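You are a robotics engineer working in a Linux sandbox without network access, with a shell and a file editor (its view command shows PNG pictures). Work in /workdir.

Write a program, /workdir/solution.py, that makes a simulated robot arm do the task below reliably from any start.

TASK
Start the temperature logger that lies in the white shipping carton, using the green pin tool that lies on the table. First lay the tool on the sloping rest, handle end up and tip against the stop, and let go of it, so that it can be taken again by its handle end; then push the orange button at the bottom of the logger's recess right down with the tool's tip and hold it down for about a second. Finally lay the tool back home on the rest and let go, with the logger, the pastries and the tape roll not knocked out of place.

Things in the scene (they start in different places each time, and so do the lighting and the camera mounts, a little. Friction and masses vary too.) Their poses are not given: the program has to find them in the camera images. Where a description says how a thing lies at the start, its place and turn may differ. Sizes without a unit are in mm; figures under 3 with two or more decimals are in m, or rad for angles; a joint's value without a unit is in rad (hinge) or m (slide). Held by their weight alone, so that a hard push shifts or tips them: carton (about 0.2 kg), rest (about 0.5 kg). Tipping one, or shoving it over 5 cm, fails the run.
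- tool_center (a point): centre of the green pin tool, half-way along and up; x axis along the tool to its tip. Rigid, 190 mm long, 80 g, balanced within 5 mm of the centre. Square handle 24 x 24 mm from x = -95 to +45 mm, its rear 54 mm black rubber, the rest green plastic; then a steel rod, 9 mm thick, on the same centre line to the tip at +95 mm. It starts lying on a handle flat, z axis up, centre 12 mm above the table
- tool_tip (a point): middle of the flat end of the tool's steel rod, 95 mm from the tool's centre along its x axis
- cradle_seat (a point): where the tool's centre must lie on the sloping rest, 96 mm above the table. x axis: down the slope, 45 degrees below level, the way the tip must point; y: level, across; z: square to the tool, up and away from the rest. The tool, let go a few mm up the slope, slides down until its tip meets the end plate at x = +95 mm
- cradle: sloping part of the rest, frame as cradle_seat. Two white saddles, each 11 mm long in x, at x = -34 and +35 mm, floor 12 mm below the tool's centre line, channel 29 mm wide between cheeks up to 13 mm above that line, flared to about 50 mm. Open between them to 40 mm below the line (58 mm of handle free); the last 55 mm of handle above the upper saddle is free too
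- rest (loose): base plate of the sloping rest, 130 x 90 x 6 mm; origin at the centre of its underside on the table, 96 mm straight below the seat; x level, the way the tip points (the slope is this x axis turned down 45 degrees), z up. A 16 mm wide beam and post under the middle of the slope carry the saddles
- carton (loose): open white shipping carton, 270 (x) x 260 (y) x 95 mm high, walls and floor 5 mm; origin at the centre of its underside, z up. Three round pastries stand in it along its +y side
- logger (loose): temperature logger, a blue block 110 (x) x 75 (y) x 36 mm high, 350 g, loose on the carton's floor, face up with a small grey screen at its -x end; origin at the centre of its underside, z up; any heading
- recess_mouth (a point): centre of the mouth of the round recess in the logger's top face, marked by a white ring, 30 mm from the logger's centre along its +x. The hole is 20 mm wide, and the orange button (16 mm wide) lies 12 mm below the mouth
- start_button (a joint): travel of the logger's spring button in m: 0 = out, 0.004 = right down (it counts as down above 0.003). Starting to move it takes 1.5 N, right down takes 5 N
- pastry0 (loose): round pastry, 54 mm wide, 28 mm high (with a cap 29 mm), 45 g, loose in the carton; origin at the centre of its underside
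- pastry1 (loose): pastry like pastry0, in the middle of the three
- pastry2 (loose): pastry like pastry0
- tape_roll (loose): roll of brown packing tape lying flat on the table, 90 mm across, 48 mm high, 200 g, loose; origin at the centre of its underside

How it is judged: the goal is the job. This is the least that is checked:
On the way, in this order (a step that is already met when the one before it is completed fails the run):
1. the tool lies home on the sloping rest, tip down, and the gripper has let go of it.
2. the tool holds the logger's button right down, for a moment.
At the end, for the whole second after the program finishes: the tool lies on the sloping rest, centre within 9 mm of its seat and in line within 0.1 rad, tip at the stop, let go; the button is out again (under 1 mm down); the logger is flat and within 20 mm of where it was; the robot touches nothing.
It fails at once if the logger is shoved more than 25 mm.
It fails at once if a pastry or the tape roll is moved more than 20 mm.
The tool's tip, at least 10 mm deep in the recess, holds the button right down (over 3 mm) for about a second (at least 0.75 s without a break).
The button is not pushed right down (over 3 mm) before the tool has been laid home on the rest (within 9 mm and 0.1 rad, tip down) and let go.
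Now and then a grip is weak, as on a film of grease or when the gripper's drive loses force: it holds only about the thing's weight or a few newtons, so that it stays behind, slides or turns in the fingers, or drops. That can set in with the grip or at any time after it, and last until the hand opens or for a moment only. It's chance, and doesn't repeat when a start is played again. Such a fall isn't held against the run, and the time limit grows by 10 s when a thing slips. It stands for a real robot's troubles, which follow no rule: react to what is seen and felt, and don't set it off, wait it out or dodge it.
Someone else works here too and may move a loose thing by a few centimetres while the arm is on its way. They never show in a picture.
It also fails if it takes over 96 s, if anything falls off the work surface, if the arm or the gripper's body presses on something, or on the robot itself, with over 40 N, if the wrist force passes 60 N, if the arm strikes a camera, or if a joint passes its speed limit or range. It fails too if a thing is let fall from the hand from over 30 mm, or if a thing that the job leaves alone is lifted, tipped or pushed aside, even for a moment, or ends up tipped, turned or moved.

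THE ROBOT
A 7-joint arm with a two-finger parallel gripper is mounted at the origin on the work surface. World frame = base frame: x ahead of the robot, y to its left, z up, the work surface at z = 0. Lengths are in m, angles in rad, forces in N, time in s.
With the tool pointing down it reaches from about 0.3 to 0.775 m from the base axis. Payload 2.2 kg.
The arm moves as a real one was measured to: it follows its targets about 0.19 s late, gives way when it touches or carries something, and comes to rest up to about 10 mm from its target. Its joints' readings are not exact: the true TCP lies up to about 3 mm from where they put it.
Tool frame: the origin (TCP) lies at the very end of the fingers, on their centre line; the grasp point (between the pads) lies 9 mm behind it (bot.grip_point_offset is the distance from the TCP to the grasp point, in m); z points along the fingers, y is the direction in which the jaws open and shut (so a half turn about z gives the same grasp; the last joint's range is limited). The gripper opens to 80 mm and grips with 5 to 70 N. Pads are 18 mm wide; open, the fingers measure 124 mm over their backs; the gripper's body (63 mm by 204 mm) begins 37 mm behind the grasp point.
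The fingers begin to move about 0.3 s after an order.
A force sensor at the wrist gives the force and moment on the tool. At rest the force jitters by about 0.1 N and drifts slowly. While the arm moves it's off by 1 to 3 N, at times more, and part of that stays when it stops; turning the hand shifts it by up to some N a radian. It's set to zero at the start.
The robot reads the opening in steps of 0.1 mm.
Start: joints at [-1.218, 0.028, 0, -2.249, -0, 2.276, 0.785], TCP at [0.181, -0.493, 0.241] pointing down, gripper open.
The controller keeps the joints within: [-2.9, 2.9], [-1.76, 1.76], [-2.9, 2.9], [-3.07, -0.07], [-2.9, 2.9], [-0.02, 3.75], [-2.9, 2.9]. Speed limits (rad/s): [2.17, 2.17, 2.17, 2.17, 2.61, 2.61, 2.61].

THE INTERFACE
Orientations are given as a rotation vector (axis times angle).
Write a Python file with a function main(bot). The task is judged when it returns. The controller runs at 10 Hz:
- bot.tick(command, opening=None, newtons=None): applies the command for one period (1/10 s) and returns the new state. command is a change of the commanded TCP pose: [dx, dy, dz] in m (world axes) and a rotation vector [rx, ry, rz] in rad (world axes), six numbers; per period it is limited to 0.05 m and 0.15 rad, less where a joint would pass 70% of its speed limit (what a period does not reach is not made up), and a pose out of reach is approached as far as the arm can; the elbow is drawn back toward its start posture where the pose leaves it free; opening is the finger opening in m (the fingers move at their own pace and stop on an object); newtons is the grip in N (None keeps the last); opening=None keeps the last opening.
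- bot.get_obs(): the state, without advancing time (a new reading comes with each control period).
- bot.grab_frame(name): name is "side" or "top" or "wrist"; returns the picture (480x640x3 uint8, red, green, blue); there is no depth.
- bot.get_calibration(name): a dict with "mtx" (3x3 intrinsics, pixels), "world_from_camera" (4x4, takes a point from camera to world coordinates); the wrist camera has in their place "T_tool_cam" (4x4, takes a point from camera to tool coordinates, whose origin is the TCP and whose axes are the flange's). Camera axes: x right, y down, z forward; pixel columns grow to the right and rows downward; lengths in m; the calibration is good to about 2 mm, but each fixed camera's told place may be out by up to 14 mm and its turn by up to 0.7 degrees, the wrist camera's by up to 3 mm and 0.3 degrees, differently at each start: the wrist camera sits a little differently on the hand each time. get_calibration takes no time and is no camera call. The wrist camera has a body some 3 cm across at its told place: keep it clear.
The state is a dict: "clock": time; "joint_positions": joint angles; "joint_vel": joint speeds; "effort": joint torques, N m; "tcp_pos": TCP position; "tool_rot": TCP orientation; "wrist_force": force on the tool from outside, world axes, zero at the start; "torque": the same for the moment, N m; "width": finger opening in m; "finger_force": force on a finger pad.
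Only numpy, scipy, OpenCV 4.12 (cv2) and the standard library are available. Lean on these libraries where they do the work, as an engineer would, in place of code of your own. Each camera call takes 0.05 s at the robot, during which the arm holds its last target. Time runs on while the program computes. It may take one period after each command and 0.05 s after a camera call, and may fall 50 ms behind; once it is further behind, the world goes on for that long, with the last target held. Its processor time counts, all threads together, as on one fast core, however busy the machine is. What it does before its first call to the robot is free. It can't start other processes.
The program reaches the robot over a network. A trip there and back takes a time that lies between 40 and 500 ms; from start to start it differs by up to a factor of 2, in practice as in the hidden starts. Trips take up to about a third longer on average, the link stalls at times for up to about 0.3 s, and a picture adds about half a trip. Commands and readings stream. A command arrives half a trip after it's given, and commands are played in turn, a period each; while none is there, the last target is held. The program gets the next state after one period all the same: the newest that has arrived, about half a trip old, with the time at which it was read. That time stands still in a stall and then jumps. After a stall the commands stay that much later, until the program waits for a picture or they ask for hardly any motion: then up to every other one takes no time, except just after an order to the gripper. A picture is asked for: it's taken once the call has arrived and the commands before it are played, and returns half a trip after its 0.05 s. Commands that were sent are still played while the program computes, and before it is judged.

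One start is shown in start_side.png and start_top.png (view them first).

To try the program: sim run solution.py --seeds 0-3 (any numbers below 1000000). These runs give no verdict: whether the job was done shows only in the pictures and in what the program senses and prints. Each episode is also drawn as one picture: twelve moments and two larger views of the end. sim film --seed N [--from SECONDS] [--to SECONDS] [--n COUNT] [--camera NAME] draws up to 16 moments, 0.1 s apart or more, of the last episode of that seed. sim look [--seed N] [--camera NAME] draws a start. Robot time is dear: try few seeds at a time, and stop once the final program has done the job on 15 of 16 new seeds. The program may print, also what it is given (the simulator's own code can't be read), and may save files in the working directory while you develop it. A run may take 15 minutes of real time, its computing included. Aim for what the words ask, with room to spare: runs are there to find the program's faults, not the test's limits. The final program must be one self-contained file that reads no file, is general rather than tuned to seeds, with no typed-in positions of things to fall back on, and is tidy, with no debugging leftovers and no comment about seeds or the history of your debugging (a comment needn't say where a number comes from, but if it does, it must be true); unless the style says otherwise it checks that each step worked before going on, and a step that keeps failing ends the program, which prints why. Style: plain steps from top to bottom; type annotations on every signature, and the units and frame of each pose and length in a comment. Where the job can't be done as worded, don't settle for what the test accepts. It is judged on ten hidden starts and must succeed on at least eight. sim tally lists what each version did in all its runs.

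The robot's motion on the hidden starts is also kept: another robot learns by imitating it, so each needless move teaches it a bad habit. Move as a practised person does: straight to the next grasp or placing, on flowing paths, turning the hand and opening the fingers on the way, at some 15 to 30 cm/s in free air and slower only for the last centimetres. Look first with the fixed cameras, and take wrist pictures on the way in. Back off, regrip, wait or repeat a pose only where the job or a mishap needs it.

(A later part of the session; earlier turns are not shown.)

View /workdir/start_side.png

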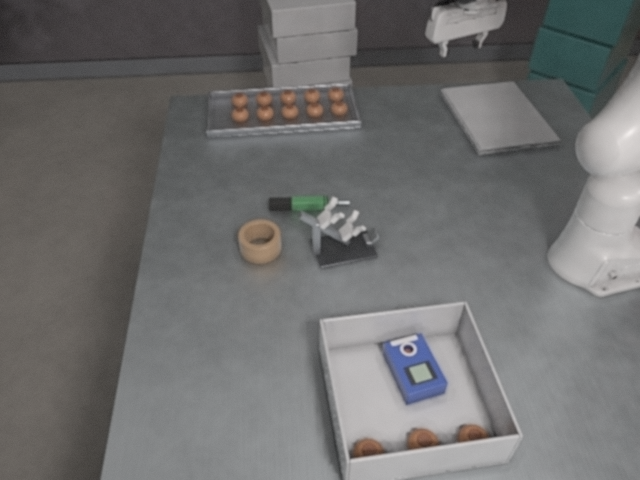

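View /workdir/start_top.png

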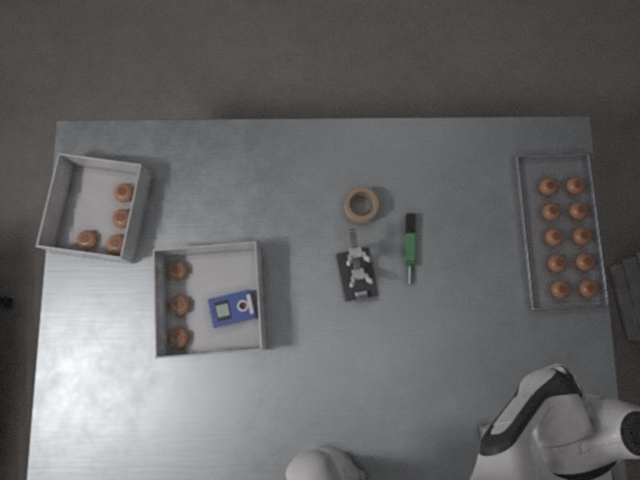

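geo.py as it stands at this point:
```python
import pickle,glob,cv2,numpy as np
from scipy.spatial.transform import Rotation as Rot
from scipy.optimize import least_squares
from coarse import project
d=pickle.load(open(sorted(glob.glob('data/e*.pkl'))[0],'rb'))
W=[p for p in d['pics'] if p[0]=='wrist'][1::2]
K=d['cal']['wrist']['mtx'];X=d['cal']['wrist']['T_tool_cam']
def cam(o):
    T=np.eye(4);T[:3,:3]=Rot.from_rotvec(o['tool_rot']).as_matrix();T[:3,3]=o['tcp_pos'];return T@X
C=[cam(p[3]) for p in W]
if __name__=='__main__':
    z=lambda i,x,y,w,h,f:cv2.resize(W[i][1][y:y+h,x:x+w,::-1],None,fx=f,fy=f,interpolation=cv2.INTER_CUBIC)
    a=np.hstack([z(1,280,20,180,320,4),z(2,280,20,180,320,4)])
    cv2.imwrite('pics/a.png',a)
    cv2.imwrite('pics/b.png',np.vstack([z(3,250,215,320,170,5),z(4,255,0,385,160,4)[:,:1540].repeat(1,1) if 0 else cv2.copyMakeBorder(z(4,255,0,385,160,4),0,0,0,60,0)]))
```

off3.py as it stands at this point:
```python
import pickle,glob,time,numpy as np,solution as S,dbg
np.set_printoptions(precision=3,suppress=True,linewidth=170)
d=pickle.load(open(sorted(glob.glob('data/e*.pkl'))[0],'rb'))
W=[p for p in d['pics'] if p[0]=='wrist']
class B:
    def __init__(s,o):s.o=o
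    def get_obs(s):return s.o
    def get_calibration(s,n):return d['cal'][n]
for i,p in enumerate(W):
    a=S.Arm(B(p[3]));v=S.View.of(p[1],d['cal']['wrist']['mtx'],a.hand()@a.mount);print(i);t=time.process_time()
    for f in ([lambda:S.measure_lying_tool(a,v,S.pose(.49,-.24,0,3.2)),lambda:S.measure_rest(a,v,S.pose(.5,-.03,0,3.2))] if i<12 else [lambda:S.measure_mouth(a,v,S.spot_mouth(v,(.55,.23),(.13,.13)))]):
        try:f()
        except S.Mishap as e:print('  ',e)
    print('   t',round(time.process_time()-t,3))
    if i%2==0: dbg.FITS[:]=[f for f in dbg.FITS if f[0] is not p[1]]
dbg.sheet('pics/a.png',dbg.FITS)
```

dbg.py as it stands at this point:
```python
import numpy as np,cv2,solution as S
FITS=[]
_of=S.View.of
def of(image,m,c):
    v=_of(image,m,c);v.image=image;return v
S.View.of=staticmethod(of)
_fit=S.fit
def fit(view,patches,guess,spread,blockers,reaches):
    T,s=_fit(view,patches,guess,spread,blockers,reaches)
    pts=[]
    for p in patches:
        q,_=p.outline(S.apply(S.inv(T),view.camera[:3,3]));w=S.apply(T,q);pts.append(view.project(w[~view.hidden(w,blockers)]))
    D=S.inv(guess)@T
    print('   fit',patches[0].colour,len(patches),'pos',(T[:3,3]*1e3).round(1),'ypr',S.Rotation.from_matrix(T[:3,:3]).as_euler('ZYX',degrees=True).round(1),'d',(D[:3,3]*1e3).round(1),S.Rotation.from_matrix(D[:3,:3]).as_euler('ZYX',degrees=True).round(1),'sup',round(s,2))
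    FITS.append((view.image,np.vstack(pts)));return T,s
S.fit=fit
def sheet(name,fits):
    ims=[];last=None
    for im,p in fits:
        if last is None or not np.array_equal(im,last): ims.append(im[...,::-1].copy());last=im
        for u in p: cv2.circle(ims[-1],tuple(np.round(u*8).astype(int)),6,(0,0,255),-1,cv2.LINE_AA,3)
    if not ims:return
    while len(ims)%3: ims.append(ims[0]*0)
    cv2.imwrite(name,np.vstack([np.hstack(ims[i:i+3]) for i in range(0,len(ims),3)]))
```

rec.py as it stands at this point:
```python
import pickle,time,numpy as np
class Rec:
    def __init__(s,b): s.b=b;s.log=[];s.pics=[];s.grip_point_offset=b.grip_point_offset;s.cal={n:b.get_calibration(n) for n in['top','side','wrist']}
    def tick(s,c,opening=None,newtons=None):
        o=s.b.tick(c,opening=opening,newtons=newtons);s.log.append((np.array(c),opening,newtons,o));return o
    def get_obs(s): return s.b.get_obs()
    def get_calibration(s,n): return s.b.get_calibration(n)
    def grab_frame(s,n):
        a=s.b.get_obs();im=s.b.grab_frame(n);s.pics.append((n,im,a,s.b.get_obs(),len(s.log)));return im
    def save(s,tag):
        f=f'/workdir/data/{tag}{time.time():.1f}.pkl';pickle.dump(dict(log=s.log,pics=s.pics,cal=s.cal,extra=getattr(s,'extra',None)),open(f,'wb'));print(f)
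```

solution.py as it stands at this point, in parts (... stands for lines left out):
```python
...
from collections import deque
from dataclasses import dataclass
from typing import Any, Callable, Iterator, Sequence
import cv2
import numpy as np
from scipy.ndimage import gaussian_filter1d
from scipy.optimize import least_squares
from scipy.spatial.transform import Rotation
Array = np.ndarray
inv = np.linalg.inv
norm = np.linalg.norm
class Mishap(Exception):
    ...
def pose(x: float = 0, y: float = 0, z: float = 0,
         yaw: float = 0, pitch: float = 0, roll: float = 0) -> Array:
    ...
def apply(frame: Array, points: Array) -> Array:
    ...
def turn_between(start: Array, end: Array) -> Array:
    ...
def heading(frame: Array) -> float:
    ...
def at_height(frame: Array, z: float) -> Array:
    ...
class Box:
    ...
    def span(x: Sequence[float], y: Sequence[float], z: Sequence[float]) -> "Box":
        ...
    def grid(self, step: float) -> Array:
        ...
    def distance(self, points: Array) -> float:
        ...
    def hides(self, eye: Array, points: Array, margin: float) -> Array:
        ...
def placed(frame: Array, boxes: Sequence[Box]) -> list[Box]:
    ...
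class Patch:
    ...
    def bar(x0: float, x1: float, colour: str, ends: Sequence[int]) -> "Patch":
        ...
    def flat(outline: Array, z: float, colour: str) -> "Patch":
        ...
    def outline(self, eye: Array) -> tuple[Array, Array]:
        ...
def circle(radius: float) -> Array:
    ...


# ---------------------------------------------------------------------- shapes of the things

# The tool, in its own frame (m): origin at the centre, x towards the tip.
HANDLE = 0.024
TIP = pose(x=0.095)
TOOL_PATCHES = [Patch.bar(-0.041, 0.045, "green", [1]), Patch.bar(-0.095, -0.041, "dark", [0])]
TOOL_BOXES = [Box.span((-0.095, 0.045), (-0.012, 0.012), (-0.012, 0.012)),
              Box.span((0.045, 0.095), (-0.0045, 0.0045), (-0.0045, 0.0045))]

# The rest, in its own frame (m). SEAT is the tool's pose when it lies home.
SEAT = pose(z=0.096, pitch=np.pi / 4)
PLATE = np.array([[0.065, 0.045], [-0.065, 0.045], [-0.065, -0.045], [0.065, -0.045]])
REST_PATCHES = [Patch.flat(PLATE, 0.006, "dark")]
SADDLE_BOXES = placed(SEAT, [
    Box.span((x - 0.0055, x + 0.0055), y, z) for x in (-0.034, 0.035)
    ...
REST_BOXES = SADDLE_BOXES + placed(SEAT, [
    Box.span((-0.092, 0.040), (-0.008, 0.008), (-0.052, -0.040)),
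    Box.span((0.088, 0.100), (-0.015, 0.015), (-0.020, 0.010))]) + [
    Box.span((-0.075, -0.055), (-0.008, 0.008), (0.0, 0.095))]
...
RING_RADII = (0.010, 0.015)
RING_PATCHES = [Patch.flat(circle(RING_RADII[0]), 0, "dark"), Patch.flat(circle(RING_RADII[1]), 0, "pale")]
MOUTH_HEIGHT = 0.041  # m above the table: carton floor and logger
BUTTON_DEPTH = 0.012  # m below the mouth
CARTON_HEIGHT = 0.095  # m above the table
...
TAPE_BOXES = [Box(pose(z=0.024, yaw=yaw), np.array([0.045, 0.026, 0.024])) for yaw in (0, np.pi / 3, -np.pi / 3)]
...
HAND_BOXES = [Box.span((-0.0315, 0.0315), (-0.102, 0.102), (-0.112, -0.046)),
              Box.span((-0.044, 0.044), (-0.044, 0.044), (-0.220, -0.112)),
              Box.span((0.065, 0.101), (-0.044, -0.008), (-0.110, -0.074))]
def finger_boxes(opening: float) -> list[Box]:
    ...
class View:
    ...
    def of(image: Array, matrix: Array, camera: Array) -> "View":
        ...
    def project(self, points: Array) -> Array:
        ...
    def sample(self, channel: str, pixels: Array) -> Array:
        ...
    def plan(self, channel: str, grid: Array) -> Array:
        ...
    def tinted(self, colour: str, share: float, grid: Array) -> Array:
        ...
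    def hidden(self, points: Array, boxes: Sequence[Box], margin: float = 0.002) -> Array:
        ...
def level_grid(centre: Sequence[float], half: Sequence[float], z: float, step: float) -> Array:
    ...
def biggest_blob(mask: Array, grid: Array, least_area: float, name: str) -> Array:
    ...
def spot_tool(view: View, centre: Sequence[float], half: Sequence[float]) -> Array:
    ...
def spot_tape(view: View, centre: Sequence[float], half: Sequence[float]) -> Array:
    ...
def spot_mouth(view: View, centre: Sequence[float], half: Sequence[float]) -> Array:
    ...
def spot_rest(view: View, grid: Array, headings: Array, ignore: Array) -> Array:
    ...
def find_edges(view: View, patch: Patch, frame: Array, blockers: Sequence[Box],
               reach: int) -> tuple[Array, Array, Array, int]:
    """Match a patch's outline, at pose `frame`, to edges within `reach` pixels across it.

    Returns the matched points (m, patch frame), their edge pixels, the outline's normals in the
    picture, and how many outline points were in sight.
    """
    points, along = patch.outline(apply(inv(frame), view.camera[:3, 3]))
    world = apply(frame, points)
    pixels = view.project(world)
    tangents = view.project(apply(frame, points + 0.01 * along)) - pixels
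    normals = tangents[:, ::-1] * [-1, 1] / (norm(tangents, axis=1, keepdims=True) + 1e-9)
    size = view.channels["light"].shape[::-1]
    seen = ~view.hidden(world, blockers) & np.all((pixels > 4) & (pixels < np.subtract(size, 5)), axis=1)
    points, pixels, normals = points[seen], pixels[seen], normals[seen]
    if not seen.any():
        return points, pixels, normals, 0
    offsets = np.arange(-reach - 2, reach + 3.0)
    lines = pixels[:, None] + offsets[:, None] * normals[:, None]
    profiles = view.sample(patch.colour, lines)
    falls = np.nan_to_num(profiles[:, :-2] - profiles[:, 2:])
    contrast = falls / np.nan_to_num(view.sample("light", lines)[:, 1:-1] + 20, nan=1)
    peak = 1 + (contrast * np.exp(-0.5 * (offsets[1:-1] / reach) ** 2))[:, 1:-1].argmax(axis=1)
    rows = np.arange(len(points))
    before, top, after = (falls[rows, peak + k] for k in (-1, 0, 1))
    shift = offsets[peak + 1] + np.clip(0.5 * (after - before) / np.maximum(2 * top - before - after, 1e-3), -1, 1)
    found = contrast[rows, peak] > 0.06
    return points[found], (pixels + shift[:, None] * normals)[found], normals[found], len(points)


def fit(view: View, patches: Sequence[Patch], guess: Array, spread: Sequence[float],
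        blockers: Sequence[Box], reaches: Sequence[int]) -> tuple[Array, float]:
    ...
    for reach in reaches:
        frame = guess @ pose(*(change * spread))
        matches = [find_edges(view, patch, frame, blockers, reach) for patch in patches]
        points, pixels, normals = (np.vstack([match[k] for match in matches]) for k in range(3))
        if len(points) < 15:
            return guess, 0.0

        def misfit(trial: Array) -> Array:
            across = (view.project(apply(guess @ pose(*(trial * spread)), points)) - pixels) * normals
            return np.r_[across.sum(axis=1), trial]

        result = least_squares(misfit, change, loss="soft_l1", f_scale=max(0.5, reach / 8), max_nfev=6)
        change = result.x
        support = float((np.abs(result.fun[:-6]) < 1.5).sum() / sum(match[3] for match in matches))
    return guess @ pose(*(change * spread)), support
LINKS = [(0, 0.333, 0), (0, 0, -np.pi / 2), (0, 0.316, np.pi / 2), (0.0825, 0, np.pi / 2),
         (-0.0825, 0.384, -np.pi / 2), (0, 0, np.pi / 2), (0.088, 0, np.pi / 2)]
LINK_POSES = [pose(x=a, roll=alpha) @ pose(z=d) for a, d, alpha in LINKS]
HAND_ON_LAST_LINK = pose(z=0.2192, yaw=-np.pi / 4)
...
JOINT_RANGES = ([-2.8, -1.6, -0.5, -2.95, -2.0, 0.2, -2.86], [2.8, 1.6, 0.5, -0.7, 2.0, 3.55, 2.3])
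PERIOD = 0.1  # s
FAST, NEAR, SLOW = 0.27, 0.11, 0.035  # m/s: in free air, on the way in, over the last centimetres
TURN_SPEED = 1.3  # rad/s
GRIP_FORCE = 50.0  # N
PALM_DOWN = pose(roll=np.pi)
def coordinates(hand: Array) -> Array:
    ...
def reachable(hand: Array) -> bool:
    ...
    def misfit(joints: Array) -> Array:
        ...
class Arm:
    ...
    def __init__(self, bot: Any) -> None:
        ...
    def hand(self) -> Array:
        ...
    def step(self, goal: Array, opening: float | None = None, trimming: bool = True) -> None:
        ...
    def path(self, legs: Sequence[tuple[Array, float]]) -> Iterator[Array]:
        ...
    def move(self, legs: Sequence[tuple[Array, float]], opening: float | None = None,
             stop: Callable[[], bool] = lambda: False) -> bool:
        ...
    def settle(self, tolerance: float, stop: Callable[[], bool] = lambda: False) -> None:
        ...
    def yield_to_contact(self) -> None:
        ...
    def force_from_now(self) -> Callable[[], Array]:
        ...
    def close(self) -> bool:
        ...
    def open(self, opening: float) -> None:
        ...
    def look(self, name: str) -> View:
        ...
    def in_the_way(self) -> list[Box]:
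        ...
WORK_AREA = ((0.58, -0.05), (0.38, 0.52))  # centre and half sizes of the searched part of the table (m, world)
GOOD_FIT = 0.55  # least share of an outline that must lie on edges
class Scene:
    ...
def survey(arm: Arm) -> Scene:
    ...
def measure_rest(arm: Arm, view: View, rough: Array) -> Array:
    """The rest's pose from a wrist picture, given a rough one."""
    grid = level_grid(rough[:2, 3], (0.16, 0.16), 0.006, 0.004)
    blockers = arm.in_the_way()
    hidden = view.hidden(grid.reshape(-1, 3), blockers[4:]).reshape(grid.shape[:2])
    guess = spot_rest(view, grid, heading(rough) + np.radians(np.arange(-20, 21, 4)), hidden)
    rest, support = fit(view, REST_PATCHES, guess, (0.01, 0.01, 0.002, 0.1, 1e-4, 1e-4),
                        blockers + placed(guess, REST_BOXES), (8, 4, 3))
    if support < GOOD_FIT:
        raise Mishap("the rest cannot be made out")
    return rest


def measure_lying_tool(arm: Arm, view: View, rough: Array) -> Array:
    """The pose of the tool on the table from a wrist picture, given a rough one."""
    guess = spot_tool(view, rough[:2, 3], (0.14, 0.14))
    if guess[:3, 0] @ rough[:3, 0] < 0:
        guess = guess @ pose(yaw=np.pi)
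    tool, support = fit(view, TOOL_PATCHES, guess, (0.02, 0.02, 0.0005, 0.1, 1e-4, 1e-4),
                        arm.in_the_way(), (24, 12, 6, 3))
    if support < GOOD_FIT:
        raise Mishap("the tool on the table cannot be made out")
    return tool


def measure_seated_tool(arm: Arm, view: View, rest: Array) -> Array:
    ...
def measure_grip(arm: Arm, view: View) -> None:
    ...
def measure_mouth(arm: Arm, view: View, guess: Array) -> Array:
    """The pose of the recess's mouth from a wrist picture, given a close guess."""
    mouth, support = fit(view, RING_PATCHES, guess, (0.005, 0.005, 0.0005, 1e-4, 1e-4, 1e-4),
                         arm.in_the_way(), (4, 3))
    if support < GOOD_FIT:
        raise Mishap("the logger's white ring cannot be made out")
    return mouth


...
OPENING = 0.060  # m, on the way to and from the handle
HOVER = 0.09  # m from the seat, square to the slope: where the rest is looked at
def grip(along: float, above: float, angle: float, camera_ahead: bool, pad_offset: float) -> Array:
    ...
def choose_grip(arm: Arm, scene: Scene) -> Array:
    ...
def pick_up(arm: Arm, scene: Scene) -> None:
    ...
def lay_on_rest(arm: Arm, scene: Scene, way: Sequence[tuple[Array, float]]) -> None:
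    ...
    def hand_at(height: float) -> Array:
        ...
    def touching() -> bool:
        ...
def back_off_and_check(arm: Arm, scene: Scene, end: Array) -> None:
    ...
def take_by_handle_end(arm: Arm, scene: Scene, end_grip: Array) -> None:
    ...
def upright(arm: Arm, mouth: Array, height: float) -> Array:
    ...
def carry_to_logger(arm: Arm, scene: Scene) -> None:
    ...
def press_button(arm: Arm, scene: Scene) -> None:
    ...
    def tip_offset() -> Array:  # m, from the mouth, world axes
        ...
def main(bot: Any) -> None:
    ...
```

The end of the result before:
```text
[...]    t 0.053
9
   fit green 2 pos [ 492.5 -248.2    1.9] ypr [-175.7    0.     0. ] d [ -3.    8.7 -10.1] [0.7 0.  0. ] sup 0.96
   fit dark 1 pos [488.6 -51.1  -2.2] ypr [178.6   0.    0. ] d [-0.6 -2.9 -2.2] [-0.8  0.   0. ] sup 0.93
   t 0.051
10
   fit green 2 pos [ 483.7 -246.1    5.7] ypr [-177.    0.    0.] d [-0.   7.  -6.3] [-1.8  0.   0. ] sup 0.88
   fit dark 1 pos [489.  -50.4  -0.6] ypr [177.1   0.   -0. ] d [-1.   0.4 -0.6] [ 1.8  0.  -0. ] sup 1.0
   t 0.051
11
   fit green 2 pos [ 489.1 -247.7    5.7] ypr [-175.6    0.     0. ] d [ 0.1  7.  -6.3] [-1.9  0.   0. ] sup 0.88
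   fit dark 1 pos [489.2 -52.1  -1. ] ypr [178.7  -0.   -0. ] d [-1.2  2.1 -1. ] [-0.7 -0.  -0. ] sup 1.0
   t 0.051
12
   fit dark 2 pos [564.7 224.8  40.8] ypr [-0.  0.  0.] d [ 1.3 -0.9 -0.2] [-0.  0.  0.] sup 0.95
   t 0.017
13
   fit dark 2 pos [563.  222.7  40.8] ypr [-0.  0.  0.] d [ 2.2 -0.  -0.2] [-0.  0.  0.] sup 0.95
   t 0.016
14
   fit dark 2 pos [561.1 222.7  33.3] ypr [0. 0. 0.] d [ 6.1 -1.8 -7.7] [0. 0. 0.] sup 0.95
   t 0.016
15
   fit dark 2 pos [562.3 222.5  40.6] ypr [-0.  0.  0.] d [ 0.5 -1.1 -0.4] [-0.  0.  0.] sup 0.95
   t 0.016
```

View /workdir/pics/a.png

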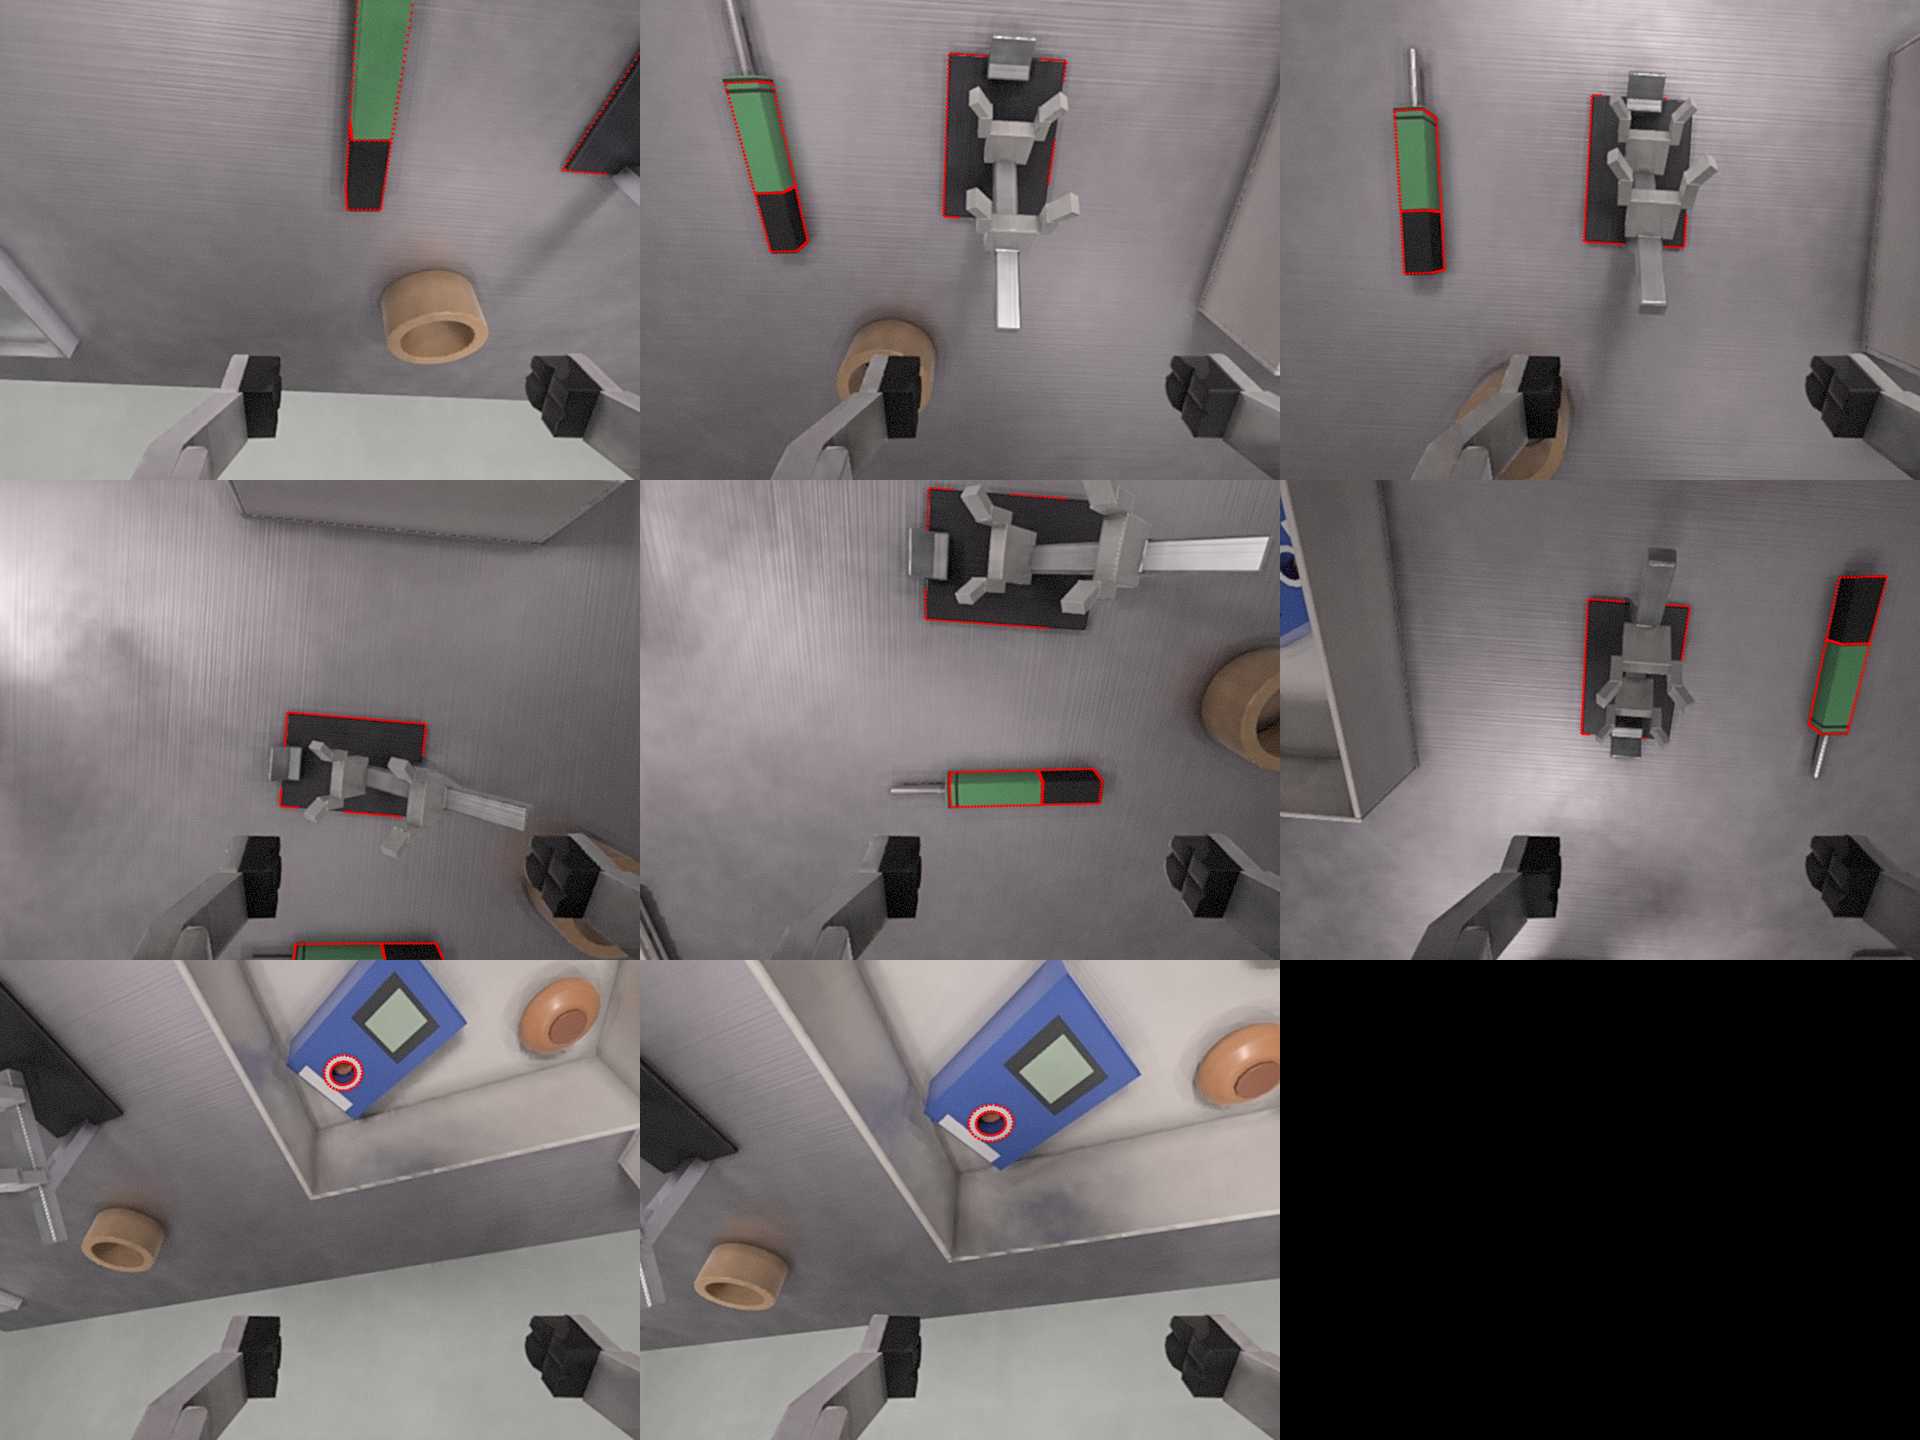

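```bash
cd /workdir; cat > off4.py <<'E'
from geo import *
im=W[1][1].astype(int)
for y in range(70,92): print(y,im[y,98:104].mean(0).round(), )
print('across');
for x in range(88,150,1): print(x,im[120,x],end=';')
print();print('black')
for x in range(115,170,1): print(x,im[215,x],end=';')
E
python3 off4.py
```

```text
70 [120. 113. 116.]
71 [114. 108. 111.]
72 [108. 103. 105.]
73 [98. 97. 96.]
74 [ 98. 103.  97.]
75 [108. 119. 108.]
76 [121. 136. 122.]
77 [106. 122. 106.]
78 [69. 84. 69.]
79 [49. 60. 48.]
80 [50. 62. 49.]
81 [50. 68. 51.]
82 [ 82. 108.  83.]
83 [103. 138. 107.]
84 [102. 144. 108.]
85 [ 96. 141. 102.]
86 [100. 143. 106.]
87 [103. 140. 107.]
88 [ 89. 118.  92.]
89 [56. 77. 58.]
90 [46. 61. 46.]
91 [47. 63. 48.]
across
88 [131 124 128];89 [132 125 129];90 [131 124 128];91 [127 121 123];92 [124 121 121];93 [116 118 114];94 [115 125 114];95 [109 130 110];96 [109 140 112];97 [ 98 138 103];98 [ 96 142 102];99 [ 94 143 100];100 [ 98 148 105];101 [ 96 146 103];102 [ 95 145 102];103 [ 92 142  99];104 [ 93 143 100];105 [ 97 147 103];106 [ 92 142  99];107 [ 91 141  97];108 [ 92 142  99];109 [ 93 143 100];110 [ 93 143 100];111 [ 97 147 104];112 [ 94 144 101];113 [ 94 144 101];114 [ 94 144 100];115 [ 97 147 104];116 [ 93 143 100];117 [ 93 143 100];118 [ 90 140  97];119 [ 98 147 104];120 [ 93 143 100];121 [104 153 111];122 [ 96 145 103];123 [ 99 148 106];124 [ 94 141 100];125 [ 96 141 102];126 [ 87 129  92];127 [ 80 119  85];128 [ 75 110  79];129 [ 78 110  82];130 [ 81 112  85];131 [ 78 108  82];132 [ 79 109  83];133 [ 74 103  77];134 [ 76 105  80];135 [ 80 108  84];136 [68 94 71];137 [68 92 71];138 [68 89 70];139 [70 86 71];140 [77 88 78];141 [86 91 85];142 [90 92 89];143 [100  99  99];144 [110 108 109];145 [113 111 111];146 [118 116 116];147 [122 120 120];148 [121 118 119];149 [125 122 122];
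black
115 [117 110 114];116 [125 118 122];117 [118 111 115];118 [124 118 121];119 [123 118 121];120 [109 104 106];121 [77 73 74];122 [44 40 41];123 [40 38 38];124 [49 47 47];125 [49 47 47];126 [38 36 36];127 [39 37 37];128 [36 34 34];129 [45 43 43];130 [45 43 43];131 [32 30 30];132 [43 41 42];133 [48 46 47];134 [37 35 35];135 [44 42 43];136 [41 39 40];137 [37 36 36];138 [40 38 38];139 [38 36 36];140 [45 43 43];141 [47 45 45];142 [45 43 43];143 [44 42 42];144 [46 44 45];145 [46 44 44];146 [43 42 42];147 [43 41 42];148 [41 39 39];149 [33 31 32];150 [29 27 28];151 [39 37 38];152 [40 38 39];153 [18 16 16];154 [29 27 27];155 [33 31 31];156 [36 34 35];157 [19 18 18];158 [23 22 22];159 [24 23 23];160 [13 11 12];161 [61 58 59];162 [79 76 78];163 [79 75 77];164 [81 76 79];165 [84 79 82];166 [95 90 93];167 [100  95  98];168 [102  97 100];169 [113 107 110];
```

```bash
cd /workdir; python3 - <<'E'
s=open('solution.py').read()
s=s.replace("""    profiles = view.sample(patch.colour, lines)
    falls = np.nan_to_num(profiles[:, :-2] - profiles[:, 2:])
    contrast = falls / np.nan_to_num(view.sample("light", lines)[:, 1:-1] + 20, nan=1)
""","""    profiles = view.sample(patch.colour, lines)
    blur = max(0.3, reach / 5 - 0.5)  # pixels: a wide search heeds only the coarse shape
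    falls = gaussian_filter1d(np.nan_to_num(profiles[:, :-2] - profiles[:, 2:]), blur, axis=1) * max(1, blur)
    contrast = falls / (np.nanmean(view.sample("light", lines), axis=1, keepdims=True) + 20)
""")
s=s.replace("""            across = (view.project(apply(guess @ pose(*(trial * spread)), points)) - pixels) * normals
            return np.r_[across.sum(axis=1), trial]

        result = least_squares(misfit, change, loss="soft_l1", f_scale=max(0.5, reach / 8), max_nfev=6)
        change = result.x
        support = float((np.abs(result.fun[:-6]) < 1.5).sum() / sum(match[3] for match in matches))
""","""            softened = np.arcsinh(gaps(trial) / max(0.7, reach / 6))  # stray edges count for little
            return np.r_[0.3 * softened, trial]

        change = least_squares(misfit, change, max_nfev=8).x
        support = float((np.abs(gaps(change)) < 1.5).sum() / sum(match[3] for match in matches))
""")
s=s.replace("""        def misfit(trial: Array) -> Array:
            softened""","""        def gaps(trial: Array) -> Array:  # pixels, across the outline
            return ((view.project(apply(guess @ pose(*(trial * spread)), points)) - pixels) * normals).sum(axis=1)

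        def misfit(trial: Array) -> Array:
            softened""")
s=s.replace('Patch.bar(-0.041, 0.045, "green", [1])','Patch.bar(-0.041, 0.041, "green", [])')
s=s.replace("(0.02, 0.02, 0.0005, 0.1","(0.02, 0.02, 0.003, 0.1").replace("(0.01, 0.01, 0.002, 0.1","(0.01, 0.01, 0.003, 0.1").replace("(0.005, 0.005, 0.0005,","(0.005, 0.005, 0.002,")
open('solution.py','w').write(s)
E
OMP_NUM_THREADS=1 python3 off3.py | grep -v ' t ' | awk 'NR>0' | cut -c1-140
cat > off5.py <<'E'
from geo import *
import solution as S
np.set_printoptions(precision=0,suppress=True,linewidth=200)
for i in (1,2,4,5):
    v=S.View.of(W[i][1],K,C[i]);g=S.spot_tool(v,(.49,-.24),(.14,.14));T,s=S.fit(v,S.TOOL_PATCHES,g,(.02,.02,.003,.1,1e-4,1e-4),[],(24,12,6,3))
    xs=np.arange(30,48)*1e-3;P=np.stack([np.c_[xs,0*xs+y,0*xs+.012] for y in(-.004,0,.004)]);print(T[2,3]*1e3,v.plan('light',S.apply(T,P)).mean(0))
print(xs*1e3)
E
python3 off5.py
```

```text
0
   fit green 2 pos [ 494.4 -238.9    8.5] ypr [-174.4    0.    -0. ] d [ 3.  -0.3 -3.5] [-0.4  0.  -0. ] sup 0.92
   fit dark 1 pos [486.1 -56.3   0.2] ypr [-179.2   -0.    -0. ] d [-2.2 -1.6  0.2] [-2.5 -0.  -0. ] sup 0.85
1
   fit green 2 pos [ 491.  -237.4    8.5] ypr [-176.    0.   -0.] d [ 7.4 -0.5 -3.5] [-0.2  0.  -0. ] sup 0.8
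   fit dark 1 pos [487.6 -54.3  -0. ] ypr [179.1  -0.    0. ] d [ 0.4  0.3 -0. ] [-0.2 -0.   0. ] sup 0.89
2
   fit green 2 pos [ 485.3 -238.7   10.1] ypr [-175.9    0.     0. ] d [-0.6  2.8 -1.9] [-0.1  0.   0. ] sup 0.97
   fit dark 1 pos [484.7 -46.5  -1.4] ypr [178.5  -0.    0. ] d [-0.7  0.5 -1.4] [-0.9 -0.   0. ] sup 0.9
3
   fit green 2 pos [ 487.4 -243.6   10.8] ypr [-176.    0.    0.] d [-0.2  2.7 -1.2] [0.5 0.  0. ] sup 0.89
   fit dark 1 pos [486.4 -51.5  -1.3] ypr [178.6   0.    0. ] d [-2.5  1.5 -1.3] [-0.7  0.   0. ] sup 0.93
4
   fit green 2 pos [ 488.3 -243.    10. ] ypr [-175.9   -0.     0. ] d [ 0.1  2.5 -2. ] [-1. -0.  0.] sup 0.77
   fit dark 1 pos [487.9 -52.6  -2.8] ypr [178.5  -0.    0. ] d [ 0.1 -1.4 -2.8] [-0.8 -0.   0. ] sup 0.99
5
   fit green 2 pos [ 487.1 -244.6   13.4] ypr [-176.1   -0.     0. ] d [-1.   0.7  1.4] [-1.3 -0.   0. ] sup 0.81
   fit dark 1 pos [487.  -53.6  -1.2] ypr [178.6  -0.    0. ] d [ 1.  -0.4 -1.2] [-0.8 -0.   0. ] sup 1.0
6
   fit green 2 pos [ 476.9 -246.7   12.3] ypr [-177.2    0.     0. ] d [-2.7 17.5  0.3] [-1.7  0.   0. ] sup 1.0
   fit dark 1 pos [480.6 -52.    0.6] ypr [177.1  -0.    0. ] d [-0.4 -2.   0.6] [ 1.7 -0.   0. ] sup 0.97
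7
   fit green 2 pos [ 486.  -246.    12.5] ypr [-175.5    0.     0. ] d [-0.2 17.3  0.5] [0.1 0.  0. ] sup 0.92
   fit dark 1 pos [484.3 -52.3  -0.3] ypr [178.8  -0.    0. ] d [-0.3 -1.7 -0.3] [-0.6 -0.   0. ] sup 0.98
8
   fit green 2 pos [ 488.3 -252.3    9.9] ypr [-175.9    0.     0. ] d [-0.4  3.9 -2.1] [0.1 0.  0. ] sup 0.88
   fit dark 1 pos [487.4 -60.4  -4.4] ypr [178.6   0.    0. ] d [-3.4 -1.6 -4.4] [-0.8  0.   0. ] sup 0.89
9
   fit green 2 pos [ 489.4 -243.1   10.4] ypr [-176.    0.    0.] d [-0.3  3.4 -1.6] [0.5 0.  0. ] sup 0.92
   fit dark 1 pos [488.2 -51.1  -1.8] ypr [178.6   0.    0. ] d [-0.2 -2.9 -1.8] [-0.8  0.   0. ] sup 0.93
10
   fit green 2 pos [ 484.  -240.6   12.9] ypr [-177.1   -0.     0. ] d [-0.8  1.6  0.9] [-1.9 -0.   0. ] sup 0.75
   fit dark 1 pos [489.  -50.4  -0.5] ypr [177.1   0.   -0. ] d [-1.   0.4 -0.5] [ 1.8  0.  -0. ] sup 1.0
11
   fit green 2 pos [ 489.3 -242.4   12.9] ypr [-175.7   -0.     0. ] d [-0.7  1.8  0.9] [-2. -0.  0.] sup 0.72
   fit dark 1 pos [489.2 -52.1  -0.7] ypr [178.7  -0.   -0. ] d [-1.2  2.1 -0.7] [-0.7 -0.  -0. ] sup 1.0
12
   fit dark 2 pos [564.8 224.8  40.7] ypr [0. 0. 0.] d [ 1.4 -0.9 -0.3] [0. 0. 0.] sup 0.95
13
   fit dark 2 pos [563.  222.7  40.7] ypr [-0.  0.  0.] d [ 2.2 -0.  -0.3] [-0.  0.  0.] sup 0.95
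14
   fit dark 2 pos [556.9 223.6  39.6] ypr [-0.  0.  0.] d [ 1.9 -0.9 -1.4] [-0.  0.  0.] sup 0.92
15
   fit dark 2 pos [562.5 222.5  40.5] ypr [-0.  0.  0.] d [ 0.7 -1.2 -0.5] [-0.  0.  0.] sup 0.95
10.78721649843616 [150. 151. 151. 147. 121.  85.  79. 112. 143. 150. 148. 124.  86.  77. 103. 135. 133. 123.]
13.418235216673498 [139. 139. 140. 134. 109.  79.  76. 102. 130. 138. 132. 108.  80.  73.  95. 121. 132. 133.]
10.388974023041182 [144. 145. 145. 138. 114.  86.  85. 112. 136. 145. 139. 117.  89.  83. 106. 129. 131. 123.]
12.85494622739725 [119. 119. 118. 108.  88.  70.  73.  94. 113. 116. 104.  83.  66.  68.  81.  93.  99. 101.]
[30. 31. 32. 33. 34. 35. 36. 37. 38. 39. 40. 41. 42. 43. 44. 45. 46. 47.]
```

```bash
cd /workdir; cat > dev.py <<'E'
import sys;sys.path.insert(0,'/workdir')
import numpy as np,time,importlib,pickle,traceback
import solution as S
import dbg
from rec import Rec
np.set_printoptions(precision=3,suppress=True,linewidth=170)
CUR={}
def wrap(obj,name):
    f=getattr(obj,name)
    if hasattr(f,'w'):return
    def g(*a,**k):
        arm=a[0];CUR['bot'].extra.append((len(CUR['bot'].log),name))
        if obj is S: print(f"{arm.state['clock']:.1f} {name}")
        try: r=f(*a,**k)
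        except S.Mishap as e: print(f"  !! {arm.state['clock']:.1f} {name}: {e}");raise
        if name in('settle','close','open'): print(f"  {arm.state['clock']:.1f} {name} err",((arm.goal[:3,3]-arm.state['tcp_pos'])*1e3).round(1),np.degrees(S.turn_between(arm.hand(),arm.goal)).round(1),'F',arm.state['wrist_force'].round(1),'w',arm.state['width'],'ff',round(arm.state['finger_force'],1),'q',arm.state['joint_positions'].round(2))
        if name=='measure_grip': h=arm.held;print('   held',(S.inv(h)[:3,3]*1e3).round(1),np.degrees(np.arctan2(h[0,0],h[2,0])).round(1),'tip',((h@S.TIP)[:3,3]*1e3).round(1))
        return r
    g.w=1;setattr(obj,name,g)
for n in ['pick_up','lay_on_rest','back_off_and_check','take_by_handle_end','carry_to_logger','press_button','measure_grip','choose_grip','recover','put_down','find_tool']:
    if hasattr(S,n):wrap(S,n)
for n in ['settle','close','open','look']:wrap(S.Arm,n)
if not hasattr(S.Arm,'_st'):
    S.Arm._st=S.Arm.step
    def st(s,g,*a,**k):
        CUR['goals'].append((g,s.trim.copy()));return S.Arm._st(s,g,*a,**k)
    S.Arm.step=st
def main(b):
    bot=Rec(b);bot.extra=[];CUR['bot']=bot;CUR['goals']=[];dbg.FITS.clear()
    try: S.main(bot)
    except Exception: traceback.print_exc(file=sys.stdout)
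    finally:
        bot.extra=(bot.extra,CUR['goals'],[(im,p) for im,p in dbg.FITS]);bot.save('r')
E
cat > show.py <<'E'
import sys,pickle,glob,dbg
f=sorted(glob.glob('data/r*.pkl'))[-int(sys.argv[1])];d=pickle.load(open(f,'rb'));dbg.sheet('pics/a.png',d['extra'][2])
E
sim run dev.py --seeds 6; python3 show.py 1
```

View /workdir/pics/a.png

```text
seed 6: ran (33.47 s, 0.42 s of it while the program computed)
  peaks (forces smoothed over 0.04 s; joint_speed as a share of its limit): {'wrist_N': 9.15, 'joint_speed': 0.71}
  printed:
    0.1 pick_up
    0.1 choose_grip
       fit green 2 pos [ 490.1 -245.2   11.1] ypr [-175.7    0.    -0. ] d [ 0.5  0.2 -0.9] [-0.2  0.  -0. ] sup 0.81
      6.7 settle err [-0.5 -0.9 -2.2] [-0.2 -0.1 -0.1] F [-0.  -0.5 -0.3] w 0.06006 ff 0.0 q [-0.44  0.74  0.04 -1.8  -0.29  2.04 -2.64]
      7.6 close err [-1.  -1.  -1.9] [ 0.5 -0.   0.7] F [-0.2 -0.7  0.1] w 0.023738000000000002 ff 49.6 q [-0.4   0.74  0.   -1.8  -0.26  2.05 -2.64]
    7.6 lay_on_rest
    9.9 measure_grip
       fit green 2 pos [416.6 -51.5 154.2] ypr [180.   44.4  -0.7] d [-0.5 -0.5  0. ] [0.  0.5 0. ] sup 0.75
       held [ 8.9  0.4 -0.6] 59.5 tip [74.5 -0.7 43.2]
       fit dark 1 pos [488.8 -51.8   0.2] ypr [178.6  -0.   -0. ] d [0.2 0.8 0.2] [ 2.6 -0.  -0. ] sup 1.0
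      12.4 settle err [ 0.2 -0.8 -1. ] [0. 0. 0.] F [ 0.4 -0.7  1.1] w 0.023738000000000002 ff 49.6 q [-0.17  0.22  0.07 -2.61  0.07  3.07 -2.49]
      13.0 open err [-3.2 -0.7  3. ] [-0.  -0.1 -0. ] F [-0.1 -0.6 -0.3] w 0.041899 ff 0.0 q [-0.17  0.24  0.07 -2.59  0.07  3.08 -2.49]
    13.0 back_off_and_check
       fit dark 1 pos [494.8 -56.3  -3.7] ypr [-177.    0.    0.] d [-2.   0.6 -3.7] [0.4 0.  0. ] sup 0.92
       fit green 2 pos [496.4 -54.6  93.8] ypr [179.2  44.9  -3.7] d [-2.2 -1.6 -0.1] [-2.7 -0.1 -1. ] sup 0.8
    14.5 take_by_handle_end
      15.8 settle err [ 0.7  0.5 -0.8] [ 0.7 -1.3  0.6] F [ 0.5 -0.9 -0.4] w 0.06006 ff 0.0 q [-0.13  0.4   0.03 -1.98 -0.02  2.09 -2.47]
      16.9 close err [-2.8  1.8 -0.2] [ 0.4 -1.4 -0.6] F [-0.2 -0.3  0.4] w 0.023595 ff 49.2 q [-0.13  0.41  0.03 -1.96 -0.02  2.08 -2.49]
    16.9 carry_to_logger
    19.5 measure_grip
       fit green 2 pos [528.8 218.7 224.5] ypr [-180.    85.6   -0. ] d [-0.3 -1.6  2.8] [ 0.1 -3.7 -0. ] sup 0.58
       held [-64.6   1.   -4.7] 32.3 tip [ 89.1   2.4 132.5]
       fit dark 2 pos [563.6 222.3  41. ] ypr [-0.  0.  0.] d [ 1.7  0.5 -0. ] [-0.  0.  0.] sup 0.92
    21.0 measure_grip
       fit green 2 pos [561.2 222.9 154.3] ypr [-179.8   88.9    0.3] d [ 0.1 -0.1  0. ] [ 0.1 -0.5  0. ] sup 0.61
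       held [-64.8   1.1  -4.1] 32.7 tip [ 89.9   2.4 132.1]
       fit dark 2 pos [562.3 224.   40.5] ypr [-0.  0. -0.] d [ 1.9 -1.  -0.5] [-0.  0. -0.] sup 0.92
    21.0 press_button
    24.8 lay_on_rest
    27.6 measure_grip
       fit green 2 pos [421.9 -61.3 144.2] ypr [-175.9   43.5    1.2] d [-0.   0.3 -0.5] [ 0.1 -0.1 -0. ] sup 0.58
       held [-64.8   0.9  -3.5] 32.8 tip [ 89.6   1.9 132.3]
       fit dark 1 pos [498.1 -57.6  -0.2] ypr [-178.   -0.   -0.] d [ 0.7  1.4 -0.2] [ 3. -0. -0.] sup 0.89
      30.2 settle err [-0.5 -1.4 -0.5] [-0.6  0.4 -0.3] F [-0.1 -0.1  0.2] w 0.023452 ff 49.7 q [ 0.    0.36 -0.1  -2.04  0.02  2.19 -2.51]
      30.8 open err [-2.5 -1.4  2.6] [-0.8  0.3 -0.2] F [-0.2 -0.6  0. ] w 0.041756 ff 0.0 q [-0.01  0.37 -0.09 -2.03  0.02  2.19 -2.51]
    30.8 back_off_and_check
       fit dark 1 pos [504.1 -59.3  -1.2] ypr [-175.1    0.     0. ] d [-2.2 -2.1 -1.2] [-1.1  0.   0. ] sup 0.92
       fit green 2 pos [505.  -57.2  95.8] ypr [-179.    44.9   -3.7] d [-1.5 -2.  -0. ] [-2.7 -0.  -1. ] sup 0.81
    /workdir/data/r1799217792.2.pkl
seed 6 drawn, picture: /workdir/pics/film_14_6.png
1 run
```

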